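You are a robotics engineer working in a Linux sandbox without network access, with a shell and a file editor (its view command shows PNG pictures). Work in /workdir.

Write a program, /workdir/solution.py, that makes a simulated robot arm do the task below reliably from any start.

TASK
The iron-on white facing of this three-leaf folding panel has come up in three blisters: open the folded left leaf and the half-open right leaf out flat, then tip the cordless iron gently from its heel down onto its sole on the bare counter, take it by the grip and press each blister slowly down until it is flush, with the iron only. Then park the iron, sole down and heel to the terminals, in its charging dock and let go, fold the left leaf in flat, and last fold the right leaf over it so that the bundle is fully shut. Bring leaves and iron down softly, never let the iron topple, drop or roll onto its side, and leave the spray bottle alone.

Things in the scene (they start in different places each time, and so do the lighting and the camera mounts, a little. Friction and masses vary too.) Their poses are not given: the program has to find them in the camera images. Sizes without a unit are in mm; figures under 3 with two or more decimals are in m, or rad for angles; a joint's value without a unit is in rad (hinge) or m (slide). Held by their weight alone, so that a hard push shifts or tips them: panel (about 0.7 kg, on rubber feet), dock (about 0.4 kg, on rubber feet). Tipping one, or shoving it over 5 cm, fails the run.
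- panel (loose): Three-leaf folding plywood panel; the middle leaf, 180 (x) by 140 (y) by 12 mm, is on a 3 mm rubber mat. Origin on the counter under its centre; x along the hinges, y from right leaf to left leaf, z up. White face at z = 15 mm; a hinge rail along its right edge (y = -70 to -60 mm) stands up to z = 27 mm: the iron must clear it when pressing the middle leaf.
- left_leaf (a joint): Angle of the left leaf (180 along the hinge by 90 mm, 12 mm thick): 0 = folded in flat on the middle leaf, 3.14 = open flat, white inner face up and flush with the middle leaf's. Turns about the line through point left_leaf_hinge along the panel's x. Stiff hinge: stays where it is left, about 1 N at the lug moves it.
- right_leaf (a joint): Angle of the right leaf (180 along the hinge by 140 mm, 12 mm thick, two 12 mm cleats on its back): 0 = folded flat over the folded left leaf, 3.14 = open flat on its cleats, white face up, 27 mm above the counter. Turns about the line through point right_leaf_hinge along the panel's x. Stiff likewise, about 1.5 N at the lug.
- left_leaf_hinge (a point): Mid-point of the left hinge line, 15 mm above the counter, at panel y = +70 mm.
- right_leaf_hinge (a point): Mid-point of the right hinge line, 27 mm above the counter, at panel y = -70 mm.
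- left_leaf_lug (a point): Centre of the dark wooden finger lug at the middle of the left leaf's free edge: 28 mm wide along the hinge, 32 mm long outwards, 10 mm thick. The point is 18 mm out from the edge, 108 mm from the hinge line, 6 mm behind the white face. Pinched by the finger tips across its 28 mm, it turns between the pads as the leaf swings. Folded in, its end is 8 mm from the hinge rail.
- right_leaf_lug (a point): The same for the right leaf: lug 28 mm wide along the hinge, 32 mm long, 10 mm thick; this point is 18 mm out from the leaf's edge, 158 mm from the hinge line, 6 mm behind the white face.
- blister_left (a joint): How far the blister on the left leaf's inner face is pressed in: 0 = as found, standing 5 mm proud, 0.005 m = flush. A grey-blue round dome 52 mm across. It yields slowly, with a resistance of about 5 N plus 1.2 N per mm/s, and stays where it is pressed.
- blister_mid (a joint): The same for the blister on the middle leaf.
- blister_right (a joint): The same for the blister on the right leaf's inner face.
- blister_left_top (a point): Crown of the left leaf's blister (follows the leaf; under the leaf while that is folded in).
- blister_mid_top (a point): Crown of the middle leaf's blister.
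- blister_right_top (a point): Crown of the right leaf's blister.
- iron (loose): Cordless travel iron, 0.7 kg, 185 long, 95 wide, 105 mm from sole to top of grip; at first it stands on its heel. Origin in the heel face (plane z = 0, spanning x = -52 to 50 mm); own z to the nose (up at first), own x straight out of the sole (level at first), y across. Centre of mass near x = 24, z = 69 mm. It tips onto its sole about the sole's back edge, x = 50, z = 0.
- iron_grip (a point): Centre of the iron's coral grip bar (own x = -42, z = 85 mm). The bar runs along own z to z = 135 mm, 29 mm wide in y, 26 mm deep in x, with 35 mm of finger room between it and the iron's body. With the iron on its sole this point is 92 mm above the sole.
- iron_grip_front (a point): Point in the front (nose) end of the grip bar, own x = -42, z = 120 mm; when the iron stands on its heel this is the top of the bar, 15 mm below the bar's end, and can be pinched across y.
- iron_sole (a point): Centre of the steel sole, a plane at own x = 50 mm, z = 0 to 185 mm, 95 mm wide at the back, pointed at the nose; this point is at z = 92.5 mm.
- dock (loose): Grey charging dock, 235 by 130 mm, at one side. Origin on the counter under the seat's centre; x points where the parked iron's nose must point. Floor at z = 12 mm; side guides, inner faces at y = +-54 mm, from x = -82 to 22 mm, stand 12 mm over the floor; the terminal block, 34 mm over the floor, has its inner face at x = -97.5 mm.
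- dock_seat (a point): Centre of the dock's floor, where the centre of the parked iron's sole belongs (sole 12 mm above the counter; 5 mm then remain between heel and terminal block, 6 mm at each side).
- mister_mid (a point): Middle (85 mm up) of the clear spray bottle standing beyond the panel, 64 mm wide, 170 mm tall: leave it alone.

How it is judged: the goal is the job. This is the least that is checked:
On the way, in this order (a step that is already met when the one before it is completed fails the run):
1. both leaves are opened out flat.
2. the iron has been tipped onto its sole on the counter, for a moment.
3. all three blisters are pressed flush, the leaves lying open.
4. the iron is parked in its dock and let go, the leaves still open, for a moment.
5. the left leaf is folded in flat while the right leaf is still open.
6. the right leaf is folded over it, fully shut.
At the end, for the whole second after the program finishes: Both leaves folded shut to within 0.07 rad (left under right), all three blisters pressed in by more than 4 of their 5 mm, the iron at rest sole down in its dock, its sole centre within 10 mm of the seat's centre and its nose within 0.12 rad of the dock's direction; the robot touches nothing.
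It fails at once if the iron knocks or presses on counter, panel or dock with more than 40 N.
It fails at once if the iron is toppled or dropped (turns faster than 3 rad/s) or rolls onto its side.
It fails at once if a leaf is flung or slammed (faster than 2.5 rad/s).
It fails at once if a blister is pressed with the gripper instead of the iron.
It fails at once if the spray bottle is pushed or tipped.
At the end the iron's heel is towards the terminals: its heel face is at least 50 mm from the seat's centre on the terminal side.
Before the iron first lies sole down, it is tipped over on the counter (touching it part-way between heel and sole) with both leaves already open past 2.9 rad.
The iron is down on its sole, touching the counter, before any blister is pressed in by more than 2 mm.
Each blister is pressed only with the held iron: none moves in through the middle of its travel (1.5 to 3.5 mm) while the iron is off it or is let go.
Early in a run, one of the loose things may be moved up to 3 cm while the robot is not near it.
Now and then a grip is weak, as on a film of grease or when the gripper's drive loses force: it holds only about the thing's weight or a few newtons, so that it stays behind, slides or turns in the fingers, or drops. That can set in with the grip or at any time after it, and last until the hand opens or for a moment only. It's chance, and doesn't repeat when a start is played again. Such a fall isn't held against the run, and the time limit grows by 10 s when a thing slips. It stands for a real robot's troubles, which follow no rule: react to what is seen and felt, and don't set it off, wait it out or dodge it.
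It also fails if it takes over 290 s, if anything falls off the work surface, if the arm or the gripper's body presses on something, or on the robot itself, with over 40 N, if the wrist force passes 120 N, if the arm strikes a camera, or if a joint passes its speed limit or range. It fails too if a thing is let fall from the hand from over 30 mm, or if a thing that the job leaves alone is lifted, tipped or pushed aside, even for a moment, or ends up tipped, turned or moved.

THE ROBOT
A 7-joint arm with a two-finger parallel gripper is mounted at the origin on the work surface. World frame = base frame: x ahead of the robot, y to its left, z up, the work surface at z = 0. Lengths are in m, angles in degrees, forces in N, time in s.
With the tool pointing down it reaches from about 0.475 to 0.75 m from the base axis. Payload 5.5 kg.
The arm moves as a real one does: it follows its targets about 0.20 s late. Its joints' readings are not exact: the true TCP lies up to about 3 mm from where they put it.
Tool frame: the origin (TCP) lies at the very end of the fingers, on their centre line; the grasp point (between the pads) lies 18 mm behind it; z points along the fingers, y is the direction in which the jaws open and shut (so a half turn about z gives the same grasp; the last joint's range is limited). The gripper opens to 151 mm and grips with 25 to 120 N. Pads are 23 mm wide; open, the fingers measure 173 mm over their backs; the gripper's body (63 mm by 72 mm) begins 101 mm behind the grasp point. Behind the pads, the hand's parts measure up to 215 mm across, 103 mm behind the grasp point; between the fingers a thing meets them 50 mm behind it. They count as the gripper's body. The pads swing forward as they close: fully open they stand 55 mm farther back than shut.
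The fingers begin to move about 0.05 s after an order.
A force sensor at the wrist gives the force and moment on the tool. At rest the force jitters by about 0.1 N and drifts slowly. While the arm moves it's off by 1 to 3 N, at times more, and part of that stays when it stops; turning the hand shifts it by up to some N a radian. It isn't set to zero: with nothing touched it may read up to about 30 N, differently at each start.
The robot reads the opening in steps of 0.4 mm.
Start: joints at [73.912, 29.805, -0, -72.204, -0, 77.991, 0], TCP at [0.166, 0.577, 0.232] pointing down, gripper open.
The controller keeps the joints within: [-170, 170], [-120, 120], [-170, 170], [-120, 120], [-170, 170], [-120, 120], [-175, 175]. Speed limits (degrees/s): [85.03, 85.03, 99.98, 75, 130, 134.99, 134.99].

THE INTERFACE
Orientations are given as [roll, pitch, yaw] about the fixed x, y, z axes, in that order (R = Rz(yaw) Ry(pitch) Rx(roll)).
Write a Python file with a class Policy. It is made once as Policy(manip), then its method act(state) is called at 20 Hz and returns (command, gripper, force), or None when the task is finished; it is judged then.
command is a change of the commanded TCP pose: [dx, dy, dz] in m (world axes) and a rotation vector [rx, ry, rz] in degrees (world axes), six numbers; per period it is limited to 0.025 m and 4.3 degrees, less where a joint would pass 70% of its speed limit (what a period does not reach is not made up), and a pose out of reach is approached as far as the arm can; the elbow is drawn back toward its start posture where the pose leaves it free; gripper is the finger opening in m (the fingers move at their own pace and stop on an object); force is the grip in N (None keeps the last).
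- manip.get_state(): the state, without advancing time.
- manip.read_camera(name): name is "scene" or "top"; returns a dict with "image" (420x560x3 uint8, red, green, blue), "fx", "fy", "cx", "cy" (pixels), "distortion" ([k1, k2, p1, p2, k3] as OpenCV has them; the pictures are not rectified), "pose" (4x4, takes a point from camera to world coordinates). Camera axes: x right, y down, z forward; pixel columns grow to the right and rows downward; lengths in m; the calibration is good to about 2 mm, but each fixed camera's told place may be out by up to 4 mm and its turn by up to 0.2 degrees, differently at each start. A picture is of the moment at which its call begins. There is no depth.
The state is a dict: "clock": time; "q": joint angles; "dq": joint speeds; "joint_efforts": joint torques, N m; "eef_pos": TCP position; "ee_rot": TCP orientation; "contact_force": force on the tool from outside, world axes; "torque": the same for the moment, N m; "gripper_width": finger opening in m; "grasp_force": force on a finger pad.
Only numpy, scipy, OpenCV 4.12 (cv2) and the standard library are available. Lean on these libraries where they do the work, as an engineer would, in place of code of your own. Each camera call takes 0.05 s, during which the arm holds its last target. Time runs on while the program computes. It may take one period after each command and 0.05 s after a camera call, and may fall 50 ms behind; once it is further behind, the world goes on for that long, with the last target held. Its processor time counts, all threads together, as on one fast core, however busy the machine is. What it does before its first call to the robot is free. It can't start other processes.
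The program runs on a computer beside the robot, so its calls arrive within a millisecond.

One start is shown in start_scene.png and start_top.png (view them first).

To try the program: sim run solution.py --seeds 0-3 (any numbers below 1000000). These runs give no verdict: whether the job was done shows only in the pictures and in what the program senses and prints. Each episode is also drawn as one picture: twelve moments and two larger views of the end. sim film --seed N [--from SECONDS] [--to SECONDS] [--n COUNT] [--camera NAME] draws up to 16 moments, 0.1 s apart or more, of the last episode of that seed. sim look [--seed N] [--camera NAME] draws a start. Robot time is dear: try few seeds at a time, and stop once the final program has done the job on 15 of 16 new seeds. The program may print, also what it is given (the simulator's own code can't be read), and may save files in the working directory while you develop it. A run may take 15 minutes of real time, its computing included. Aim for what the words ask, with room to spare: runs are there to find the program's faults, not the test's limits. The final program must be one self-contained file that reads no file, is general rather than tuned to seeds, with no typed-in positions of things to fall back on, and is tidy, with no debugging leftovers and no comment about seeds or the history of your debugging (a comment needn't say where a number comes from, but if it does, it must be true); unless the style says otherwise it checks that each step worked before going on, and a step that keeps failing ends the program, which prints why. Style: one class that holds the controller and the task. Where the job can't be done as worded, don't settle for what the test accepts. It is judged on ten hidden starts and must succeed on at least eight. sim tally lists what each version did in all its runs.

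View /workdir/start_scene.png

View /workdir/start_top.png

```bash
cd /workdir; ls -la; sim --help; sim run --help; sim look --help; sim film --help; nproc; python3 -c "import cv2,scipy,numpy,sys;print(cv2.__version__,scipy.__version__,numpy.__version__,sys.version)"; pip list 2>/dev/null
```

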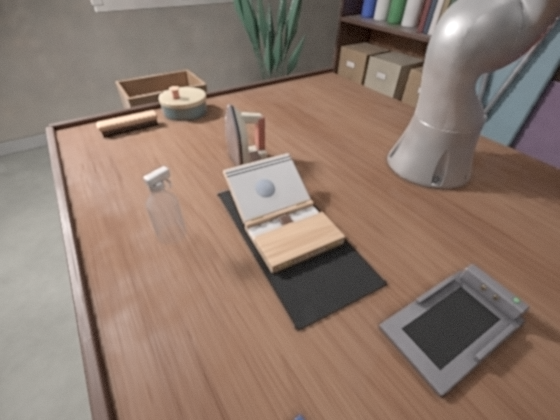

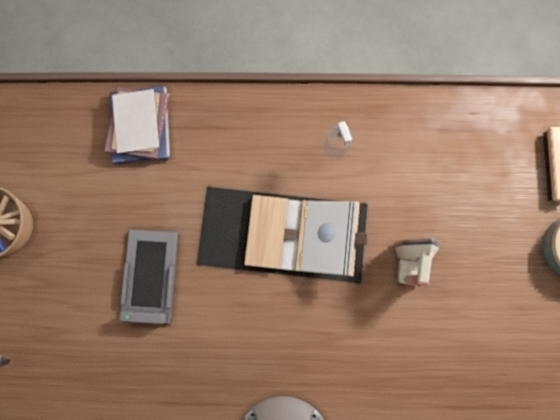

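```text
total 556
drwxr-xr-x  3 agent agent   4096 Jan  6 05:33 .
drwxr-xr-x 23 root  root    4096 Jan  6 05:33 ..
drwxr-xr-x  2 agent agent   4096 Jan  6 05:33 pics
-rw-r--r--  1 agent agent 294863 Jan  1  1970 start_scene.png
-rw-r--r--  1 agent agent 260669 Jan  1  1970 start_top.png
usage: sim [-h] {run,look,film,tally} ...

positional arguments:
  {run,look,film,tally}

options:
  -h, --help            show this help message and exit
usage: sim run [-h] [--seeds SEEDS] [--film] program

positional arguments:
  program

options:
  -h, --help     show this help message and exit
  --seeds SEEDS
  --film
usage: sim look [-h] [--seed SEED] [--camera CAMERA]

options:
  -h, --help       show this help message and exit
  --seed SEED
  --camera CAMERA
usage: sim film [-h] [--seed SEED] [--from START] [--to STOP] [--n N]
                [--camera CAMERA]

options:
  -h, --help       show this help message and exit
  --seed SEED
  --from START
  --to STOP
  --n N
  --camera CAMERA
4
4.12.0 1.16.1 2.3.5 3.13.15 (main, Aug  5 2026, 12:25:43) [GCC 15.3.0]
```

```bash
cd /workdir; mkdir -p dev data; cat > dev/cap.py <<'E'
import numpy as np, pickle, time, os
class Policy:
    def __init__(s, m):
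        s.m=m; s.n=0
    def act(s, st):
        d={n:s.m.read_camera(n) for n in ('scene','top')}
        k=len([f for f in os.listdir('/workdir/data') if f.startswith('cap')])
        pickle.dump((d,st),open('/workdir/data/cap%d_%d.pkl'%(k,os.getpid()),'wb'))
        print(st)
        for n in d: print(n,{k:v for k,v in d[n].items() if k!='image'})
        return None
E
time sim run dev/cap.py --seeds 0-0; ls data pics; sim tally
```

```text
seed 0: ran (1.4 s)
  peaks (forces smoothed over 0.04 s; joint_speed as a share of its limit): {'wrist_N': 0.03, 'joint_speed': 0.0}
  printed:
    {'clock': 0.0, 'q': array([ 7.39102309e+01,  2.98045399e+01,  2.53976097e-03, -7.22036199e+01,
           -7.67471229e-06,  7.79874944e+01,  2.50393722e-03]), 'dq': array([-0.16015155, -0.06457553, -0.12150263,  0.02276602,  0.07953165,
            0.27268526,  0.02662842]), 'joint_efforts': array([-3.30842178e-02, -5.76551753e+01, -4.30791594e-01,  2.73306018e+01,
           -6.92206177e-01, -5.24506163e-03,  3.24450102e-02]), 'eef_pos': array([0.16627105, 0.57653911, 0.23201255]), 'ee_rot': array([-1.79998745e+02, -4.34580687e-03,  7.39099322e+01]), 'contact_force': array([  7.74143884,  15.11205493, -25.32755503]), 'torque': array([ 0.37903207, -0.47330459, -0.16849073]), 'grasp_force': 0.0, 'gripper_width': 0.15078}
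    scene {'fx': 294.8729639457407, 'fy': 294.8729639457407, 'cx': 276.7842206583596, 'cy': 209.9792294112134, 'distortion': array([-0.00573664,  0.        ,  0.        ,  0.        ,  0.        ]), 'pose': array([[-0.85925382,  0.35985148, -0.36357913,  0.80108554],
           [ 0.51150669,  0.61358746, -0.60155742,  0.39527295],
           [ 0.00661626, -0.70286367, -0.71129381,  0.54238458],
           [ 0.        ,  0.        ,  0.        ,  1.        ]])}
    top {'fx': 468.096649704034, 'fy': 468.096649704034, 'cx': 276.6279527539901, 'cy': 208.18607493197425, 'distortion': array([-0.04051812,  0.        ,  0.        ,  0.        ,  0.        ]), 'pose': array([[-0.00588923, -0.98673981,  0.16220313,  0.39451161],
           [-0.99998075,  0.00549442, -0.00288252, -0.0021899 ],
           [ 0.00195309, -0.16221699, -0.98675318,  1.22165556],
           [ 0.        ,  0.        ,  0.        ,  1.        ]])}
1 run
data:
cap0_867.pkl

pics:
version 1, dev/cap.py: 1 runs, on seeds 0; peak wrist force 0 N, highest fall 0 mm, largest shift of a thing to be left alone 0 mm
The program as it stands hasn't run.

real	0m2.442s
user	0m0.027s
sys	0m0.004s
```

```bash
cd /workdir; rm data/*; cat > dev/cap.py <<'E'
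import numpy as np, pickle, time, os
class Policy:
    def __init__(s, m):
        s.m=m; s.n=0
    def act(s, st):
        d={n:s.m.read_camera(n) for n in ('scene','top')}
        d2={n:s.m.read_camera(n) for n in ('scene','top')}
        pickle.dump((d,st,d2),open('/workdir/data/new.pkl','wb'))
        return None
E
for i in 0 1 2 3 4 5 6 7 8 9 10 11; do sim run dev/cap.py --seeds $i >/dev/null; mv data/new.pkl data/cap$i.pkl; done; ls data pics
cat > dev/mont.py <<'E'
import pickle,cv2,numpy as np
for cam in ('top','scene'):
    ims=[pickle.load(open(f'data/cap{i}.pkl','rb'))[0][cam]['image'][:,:,::-1] for i in range(12)]
    cv2.imwrite(f'pics/m_{cam}.png',np.vstack([np.hstack(ims[i*3:i*3+3]) for i in range(4)]))
for i in range(12):
    d=pickle.load(open(f'data/cap{i}.pkl','rb'))[0]
    print(i,[(d[c]['pose'][:3,3].round(3),round(d[c]['fx'],1),d[c]['distortion'][0].round(3)) for c in d])
E
python3 dev/mont.py
```

View /workdir/pics/m_top.png

View /workdir/pics/m_scene.png

```text
data:
cap0.pkl
cap1.pkl
cap10.pkl
cap11.pkl
cap2.pkl
cap3.pkl
cap4.pkl
cap5.pkl
cap6.pkl
cap7.pkl
cap8.pkl
cap9.pkl

pics:
0 [(array([0.801, 0.395, 0.542]), 294.9, np.float64(-0.006)), (array([ 0.395, -0.002,  1.222]), 468.1, np.float64(-0.041))]
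1 [(array([0.803, 0.373, 0.506]), 294.9, np.float64(-0.006)), (array([0.379, 0.008, 1.244]), 468.1, np.float64(-0.041))]
2 [(array([0.821, 0.4  , 0.53 ]), 294.9, np.float64(-0.006)), (array([0.389, 0.026, 1.247]), 468.1, np.float64(-0.041))]
3 [(array([0.82 , 0.384, 0.531]), 294.9, np.float64(-0.006)), (array([0.402, 0.009, 1.249]), 468.1, np.float64(-0.041))]
4 [(array([0.817, 0.41 , 0.529]), 294.9, np.float64(-0.006)), (array([ 0.38 , -0.005,  1.249]), 468.1, np.float64(-0.041))]
5 [(array([0.806, 0.382, 0.529]), 294.9, np.float64(-0.006)), (array([0.388, 0.02 , 1.236]), 468.1, np.float64(-0.041))]
6 [(array([0.802, 0.388, 0.535]), 294.9, np.float64(-0.006)), (array([ 0.416, -0.006,  1.237]), 468.1, np.float64(-0.041))]
7 [(array([0.796, 0.376, 0.505]), 294.9, np.float64(-0.006)), (array([ 3.770e-01, -1.000e-03,  1.228e+00]), 468.1, np.float64(-0.041))]
8 [(array([0.833, 0.393, 0.504]), 294.9, np.float64(-0.006)), (array([0.41 , 0.018, 1.239]), 468.1, np.float64(-0.041))]
9 [(array([0.81 , 0.401, 0.516]), 294.9, np.float64(-0.006)), (array([0.388, 0.006, 1.248]), 468.1, np.float64(-0.041))]
10 [(array([0.804, 0.398, 0.527]), 294.9, np.float64(-0.006)), (array([ 0.415, -0.   ,  1.254]), 468.1, np.float64(-0.041))]
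11 [(array([0.796, 0.411, 0.529]), 294.9, np.float64(-0.006)), (array([0.386, 0.   , 1.254]), 468.1, np.float64(-0.041))]
```

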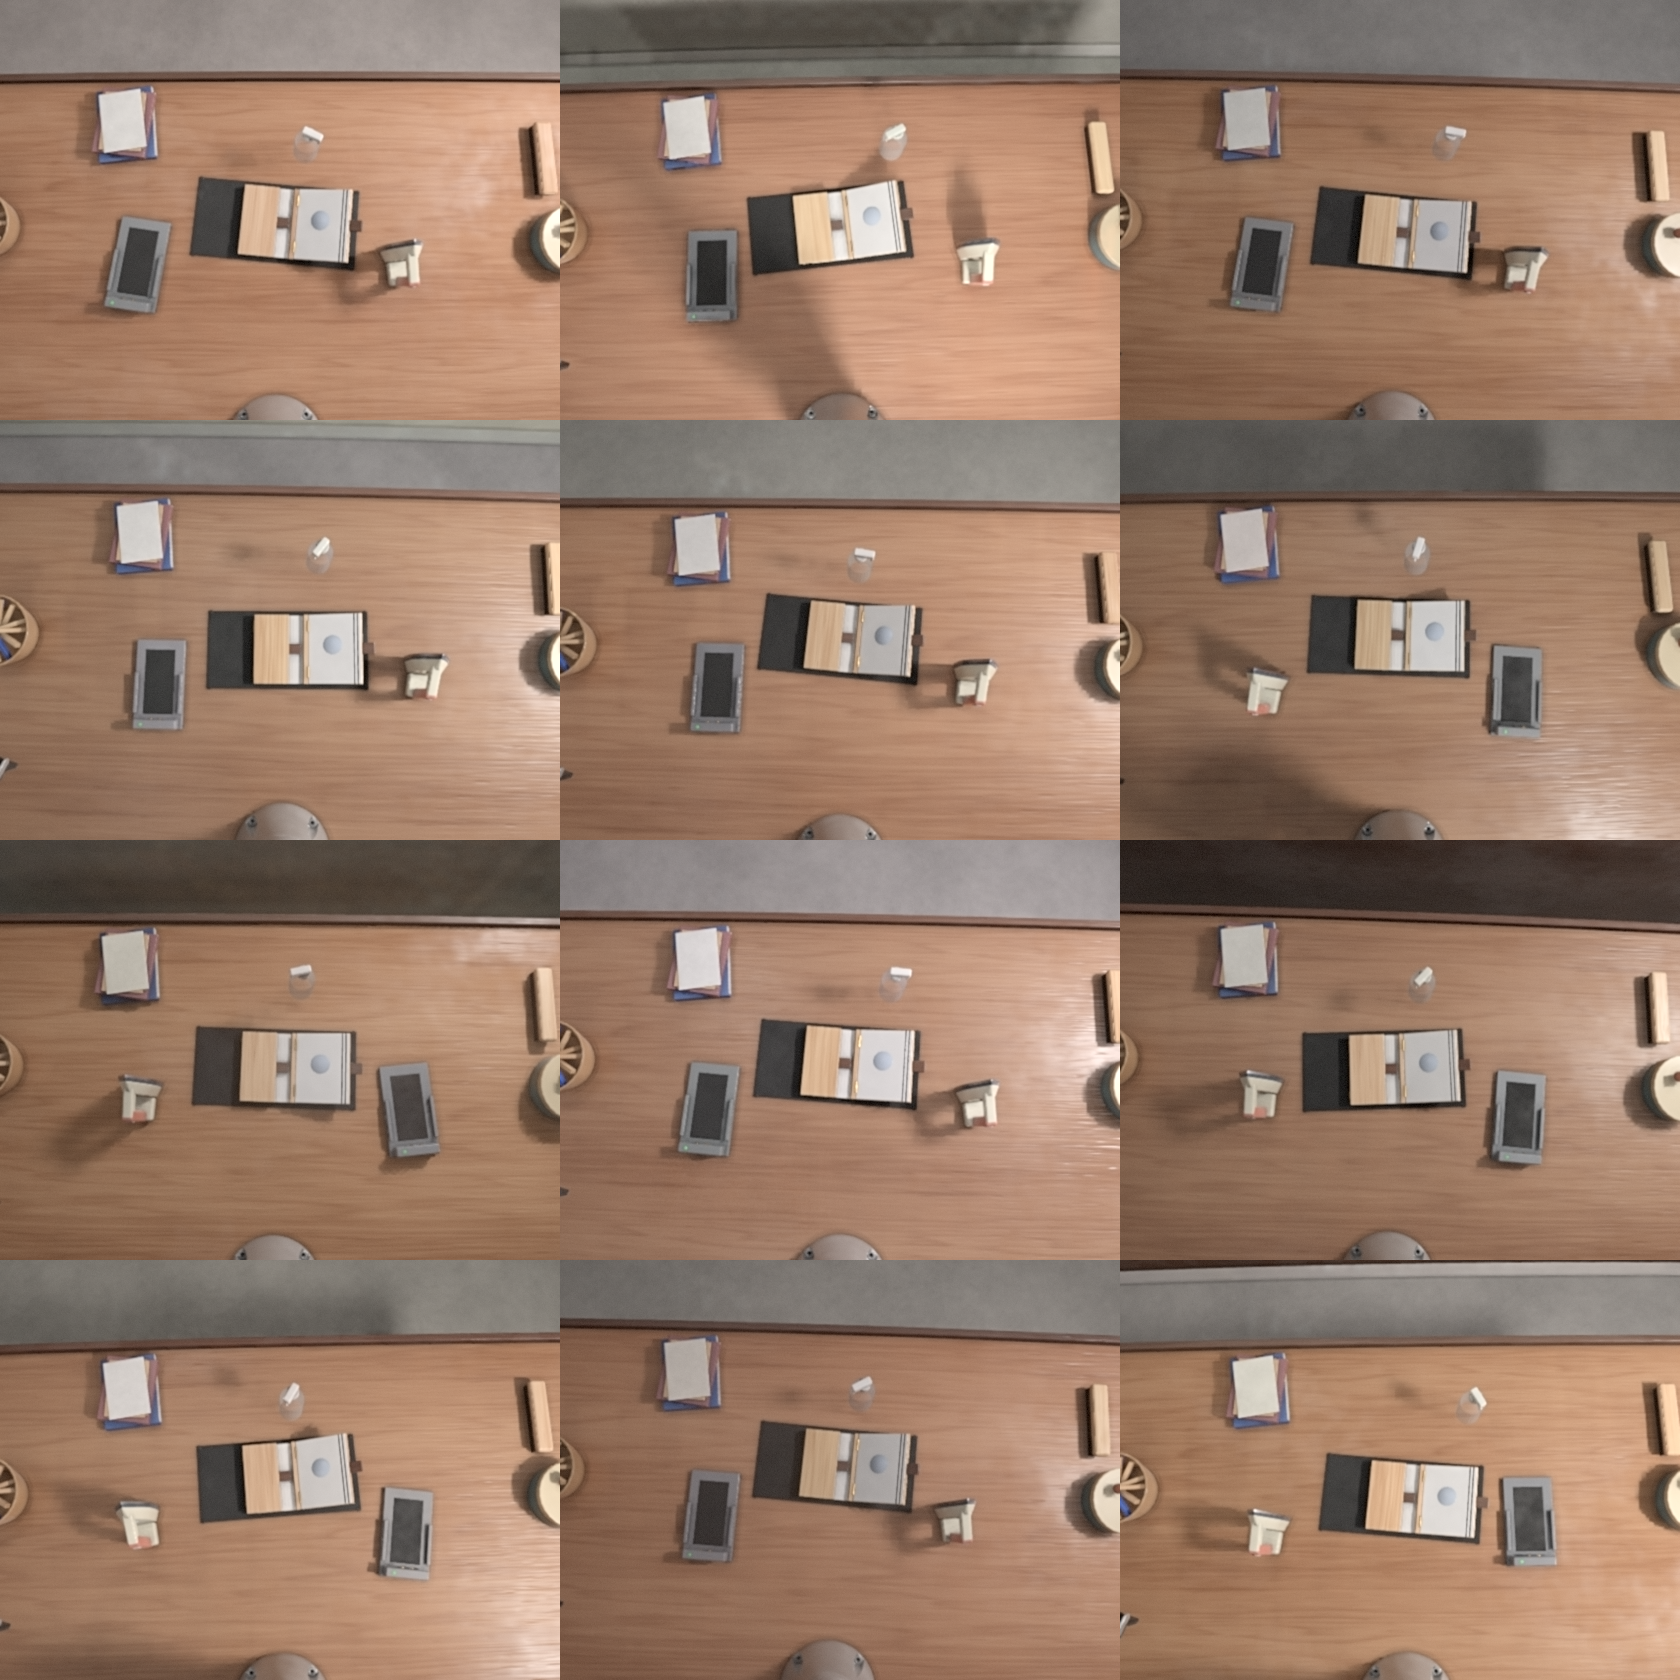

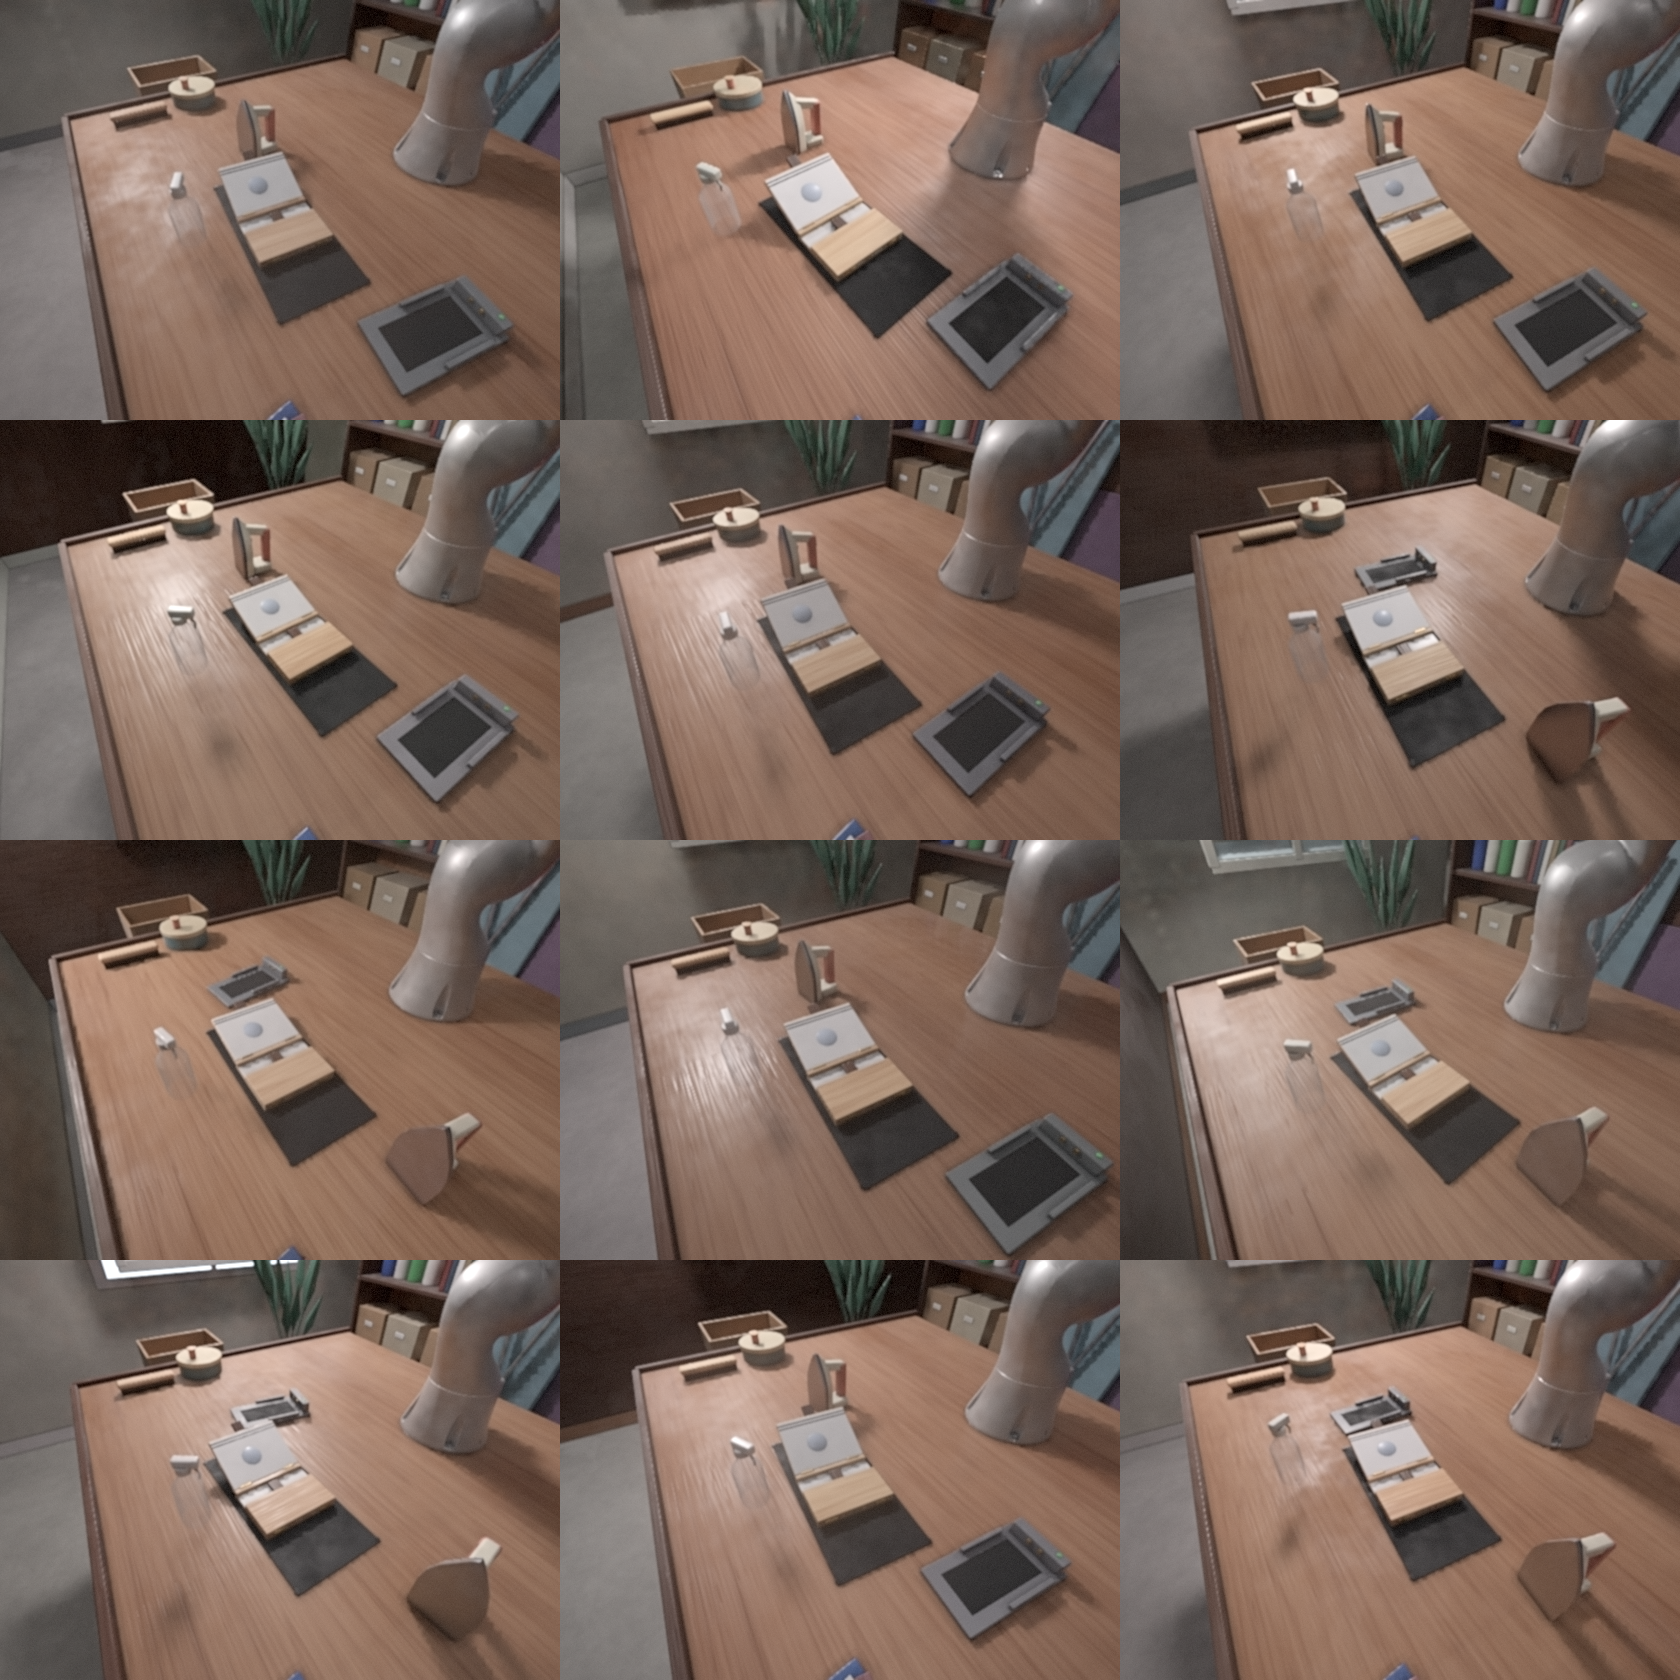

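```bash
cd /workdir; cat > dev/zoom.py <<'E'
import pickle,cv2,numpy as np
def L(i,c): return pickle.load(open(f'data/cap{i}.pkl','rb'))[0][c]['image'][:,:,::-1]
def Z(im,x,y,w,h,s): return cv2.resize(im[y:y+h,x:x+w],None,fx=s,fy=s,interpolation=cv2.INTER_CUBIC)
cv2.imwrite('pics/z1.png',np.vstack([Z(L(0,'top'),90,160,360,170,4.5),Z(L(5,'top'),90,160,360,170,4.5)]))
cv2.imwrite('pics/z2.png',np.vstack([np.hstack([Z(L(1,'scene'),180,80,200,200,4),Z(L(1,'scene'),350,220,200,200,4)]),np.hstack([Z(L(5,'scene'),180,110,200,200,4),Z(L(5,'scene'),350,220,200,200,4)])]))
E
python3 dev/zoom.py
```

View /workdir/pics/z1.png

View /workdir/pics/z2.png

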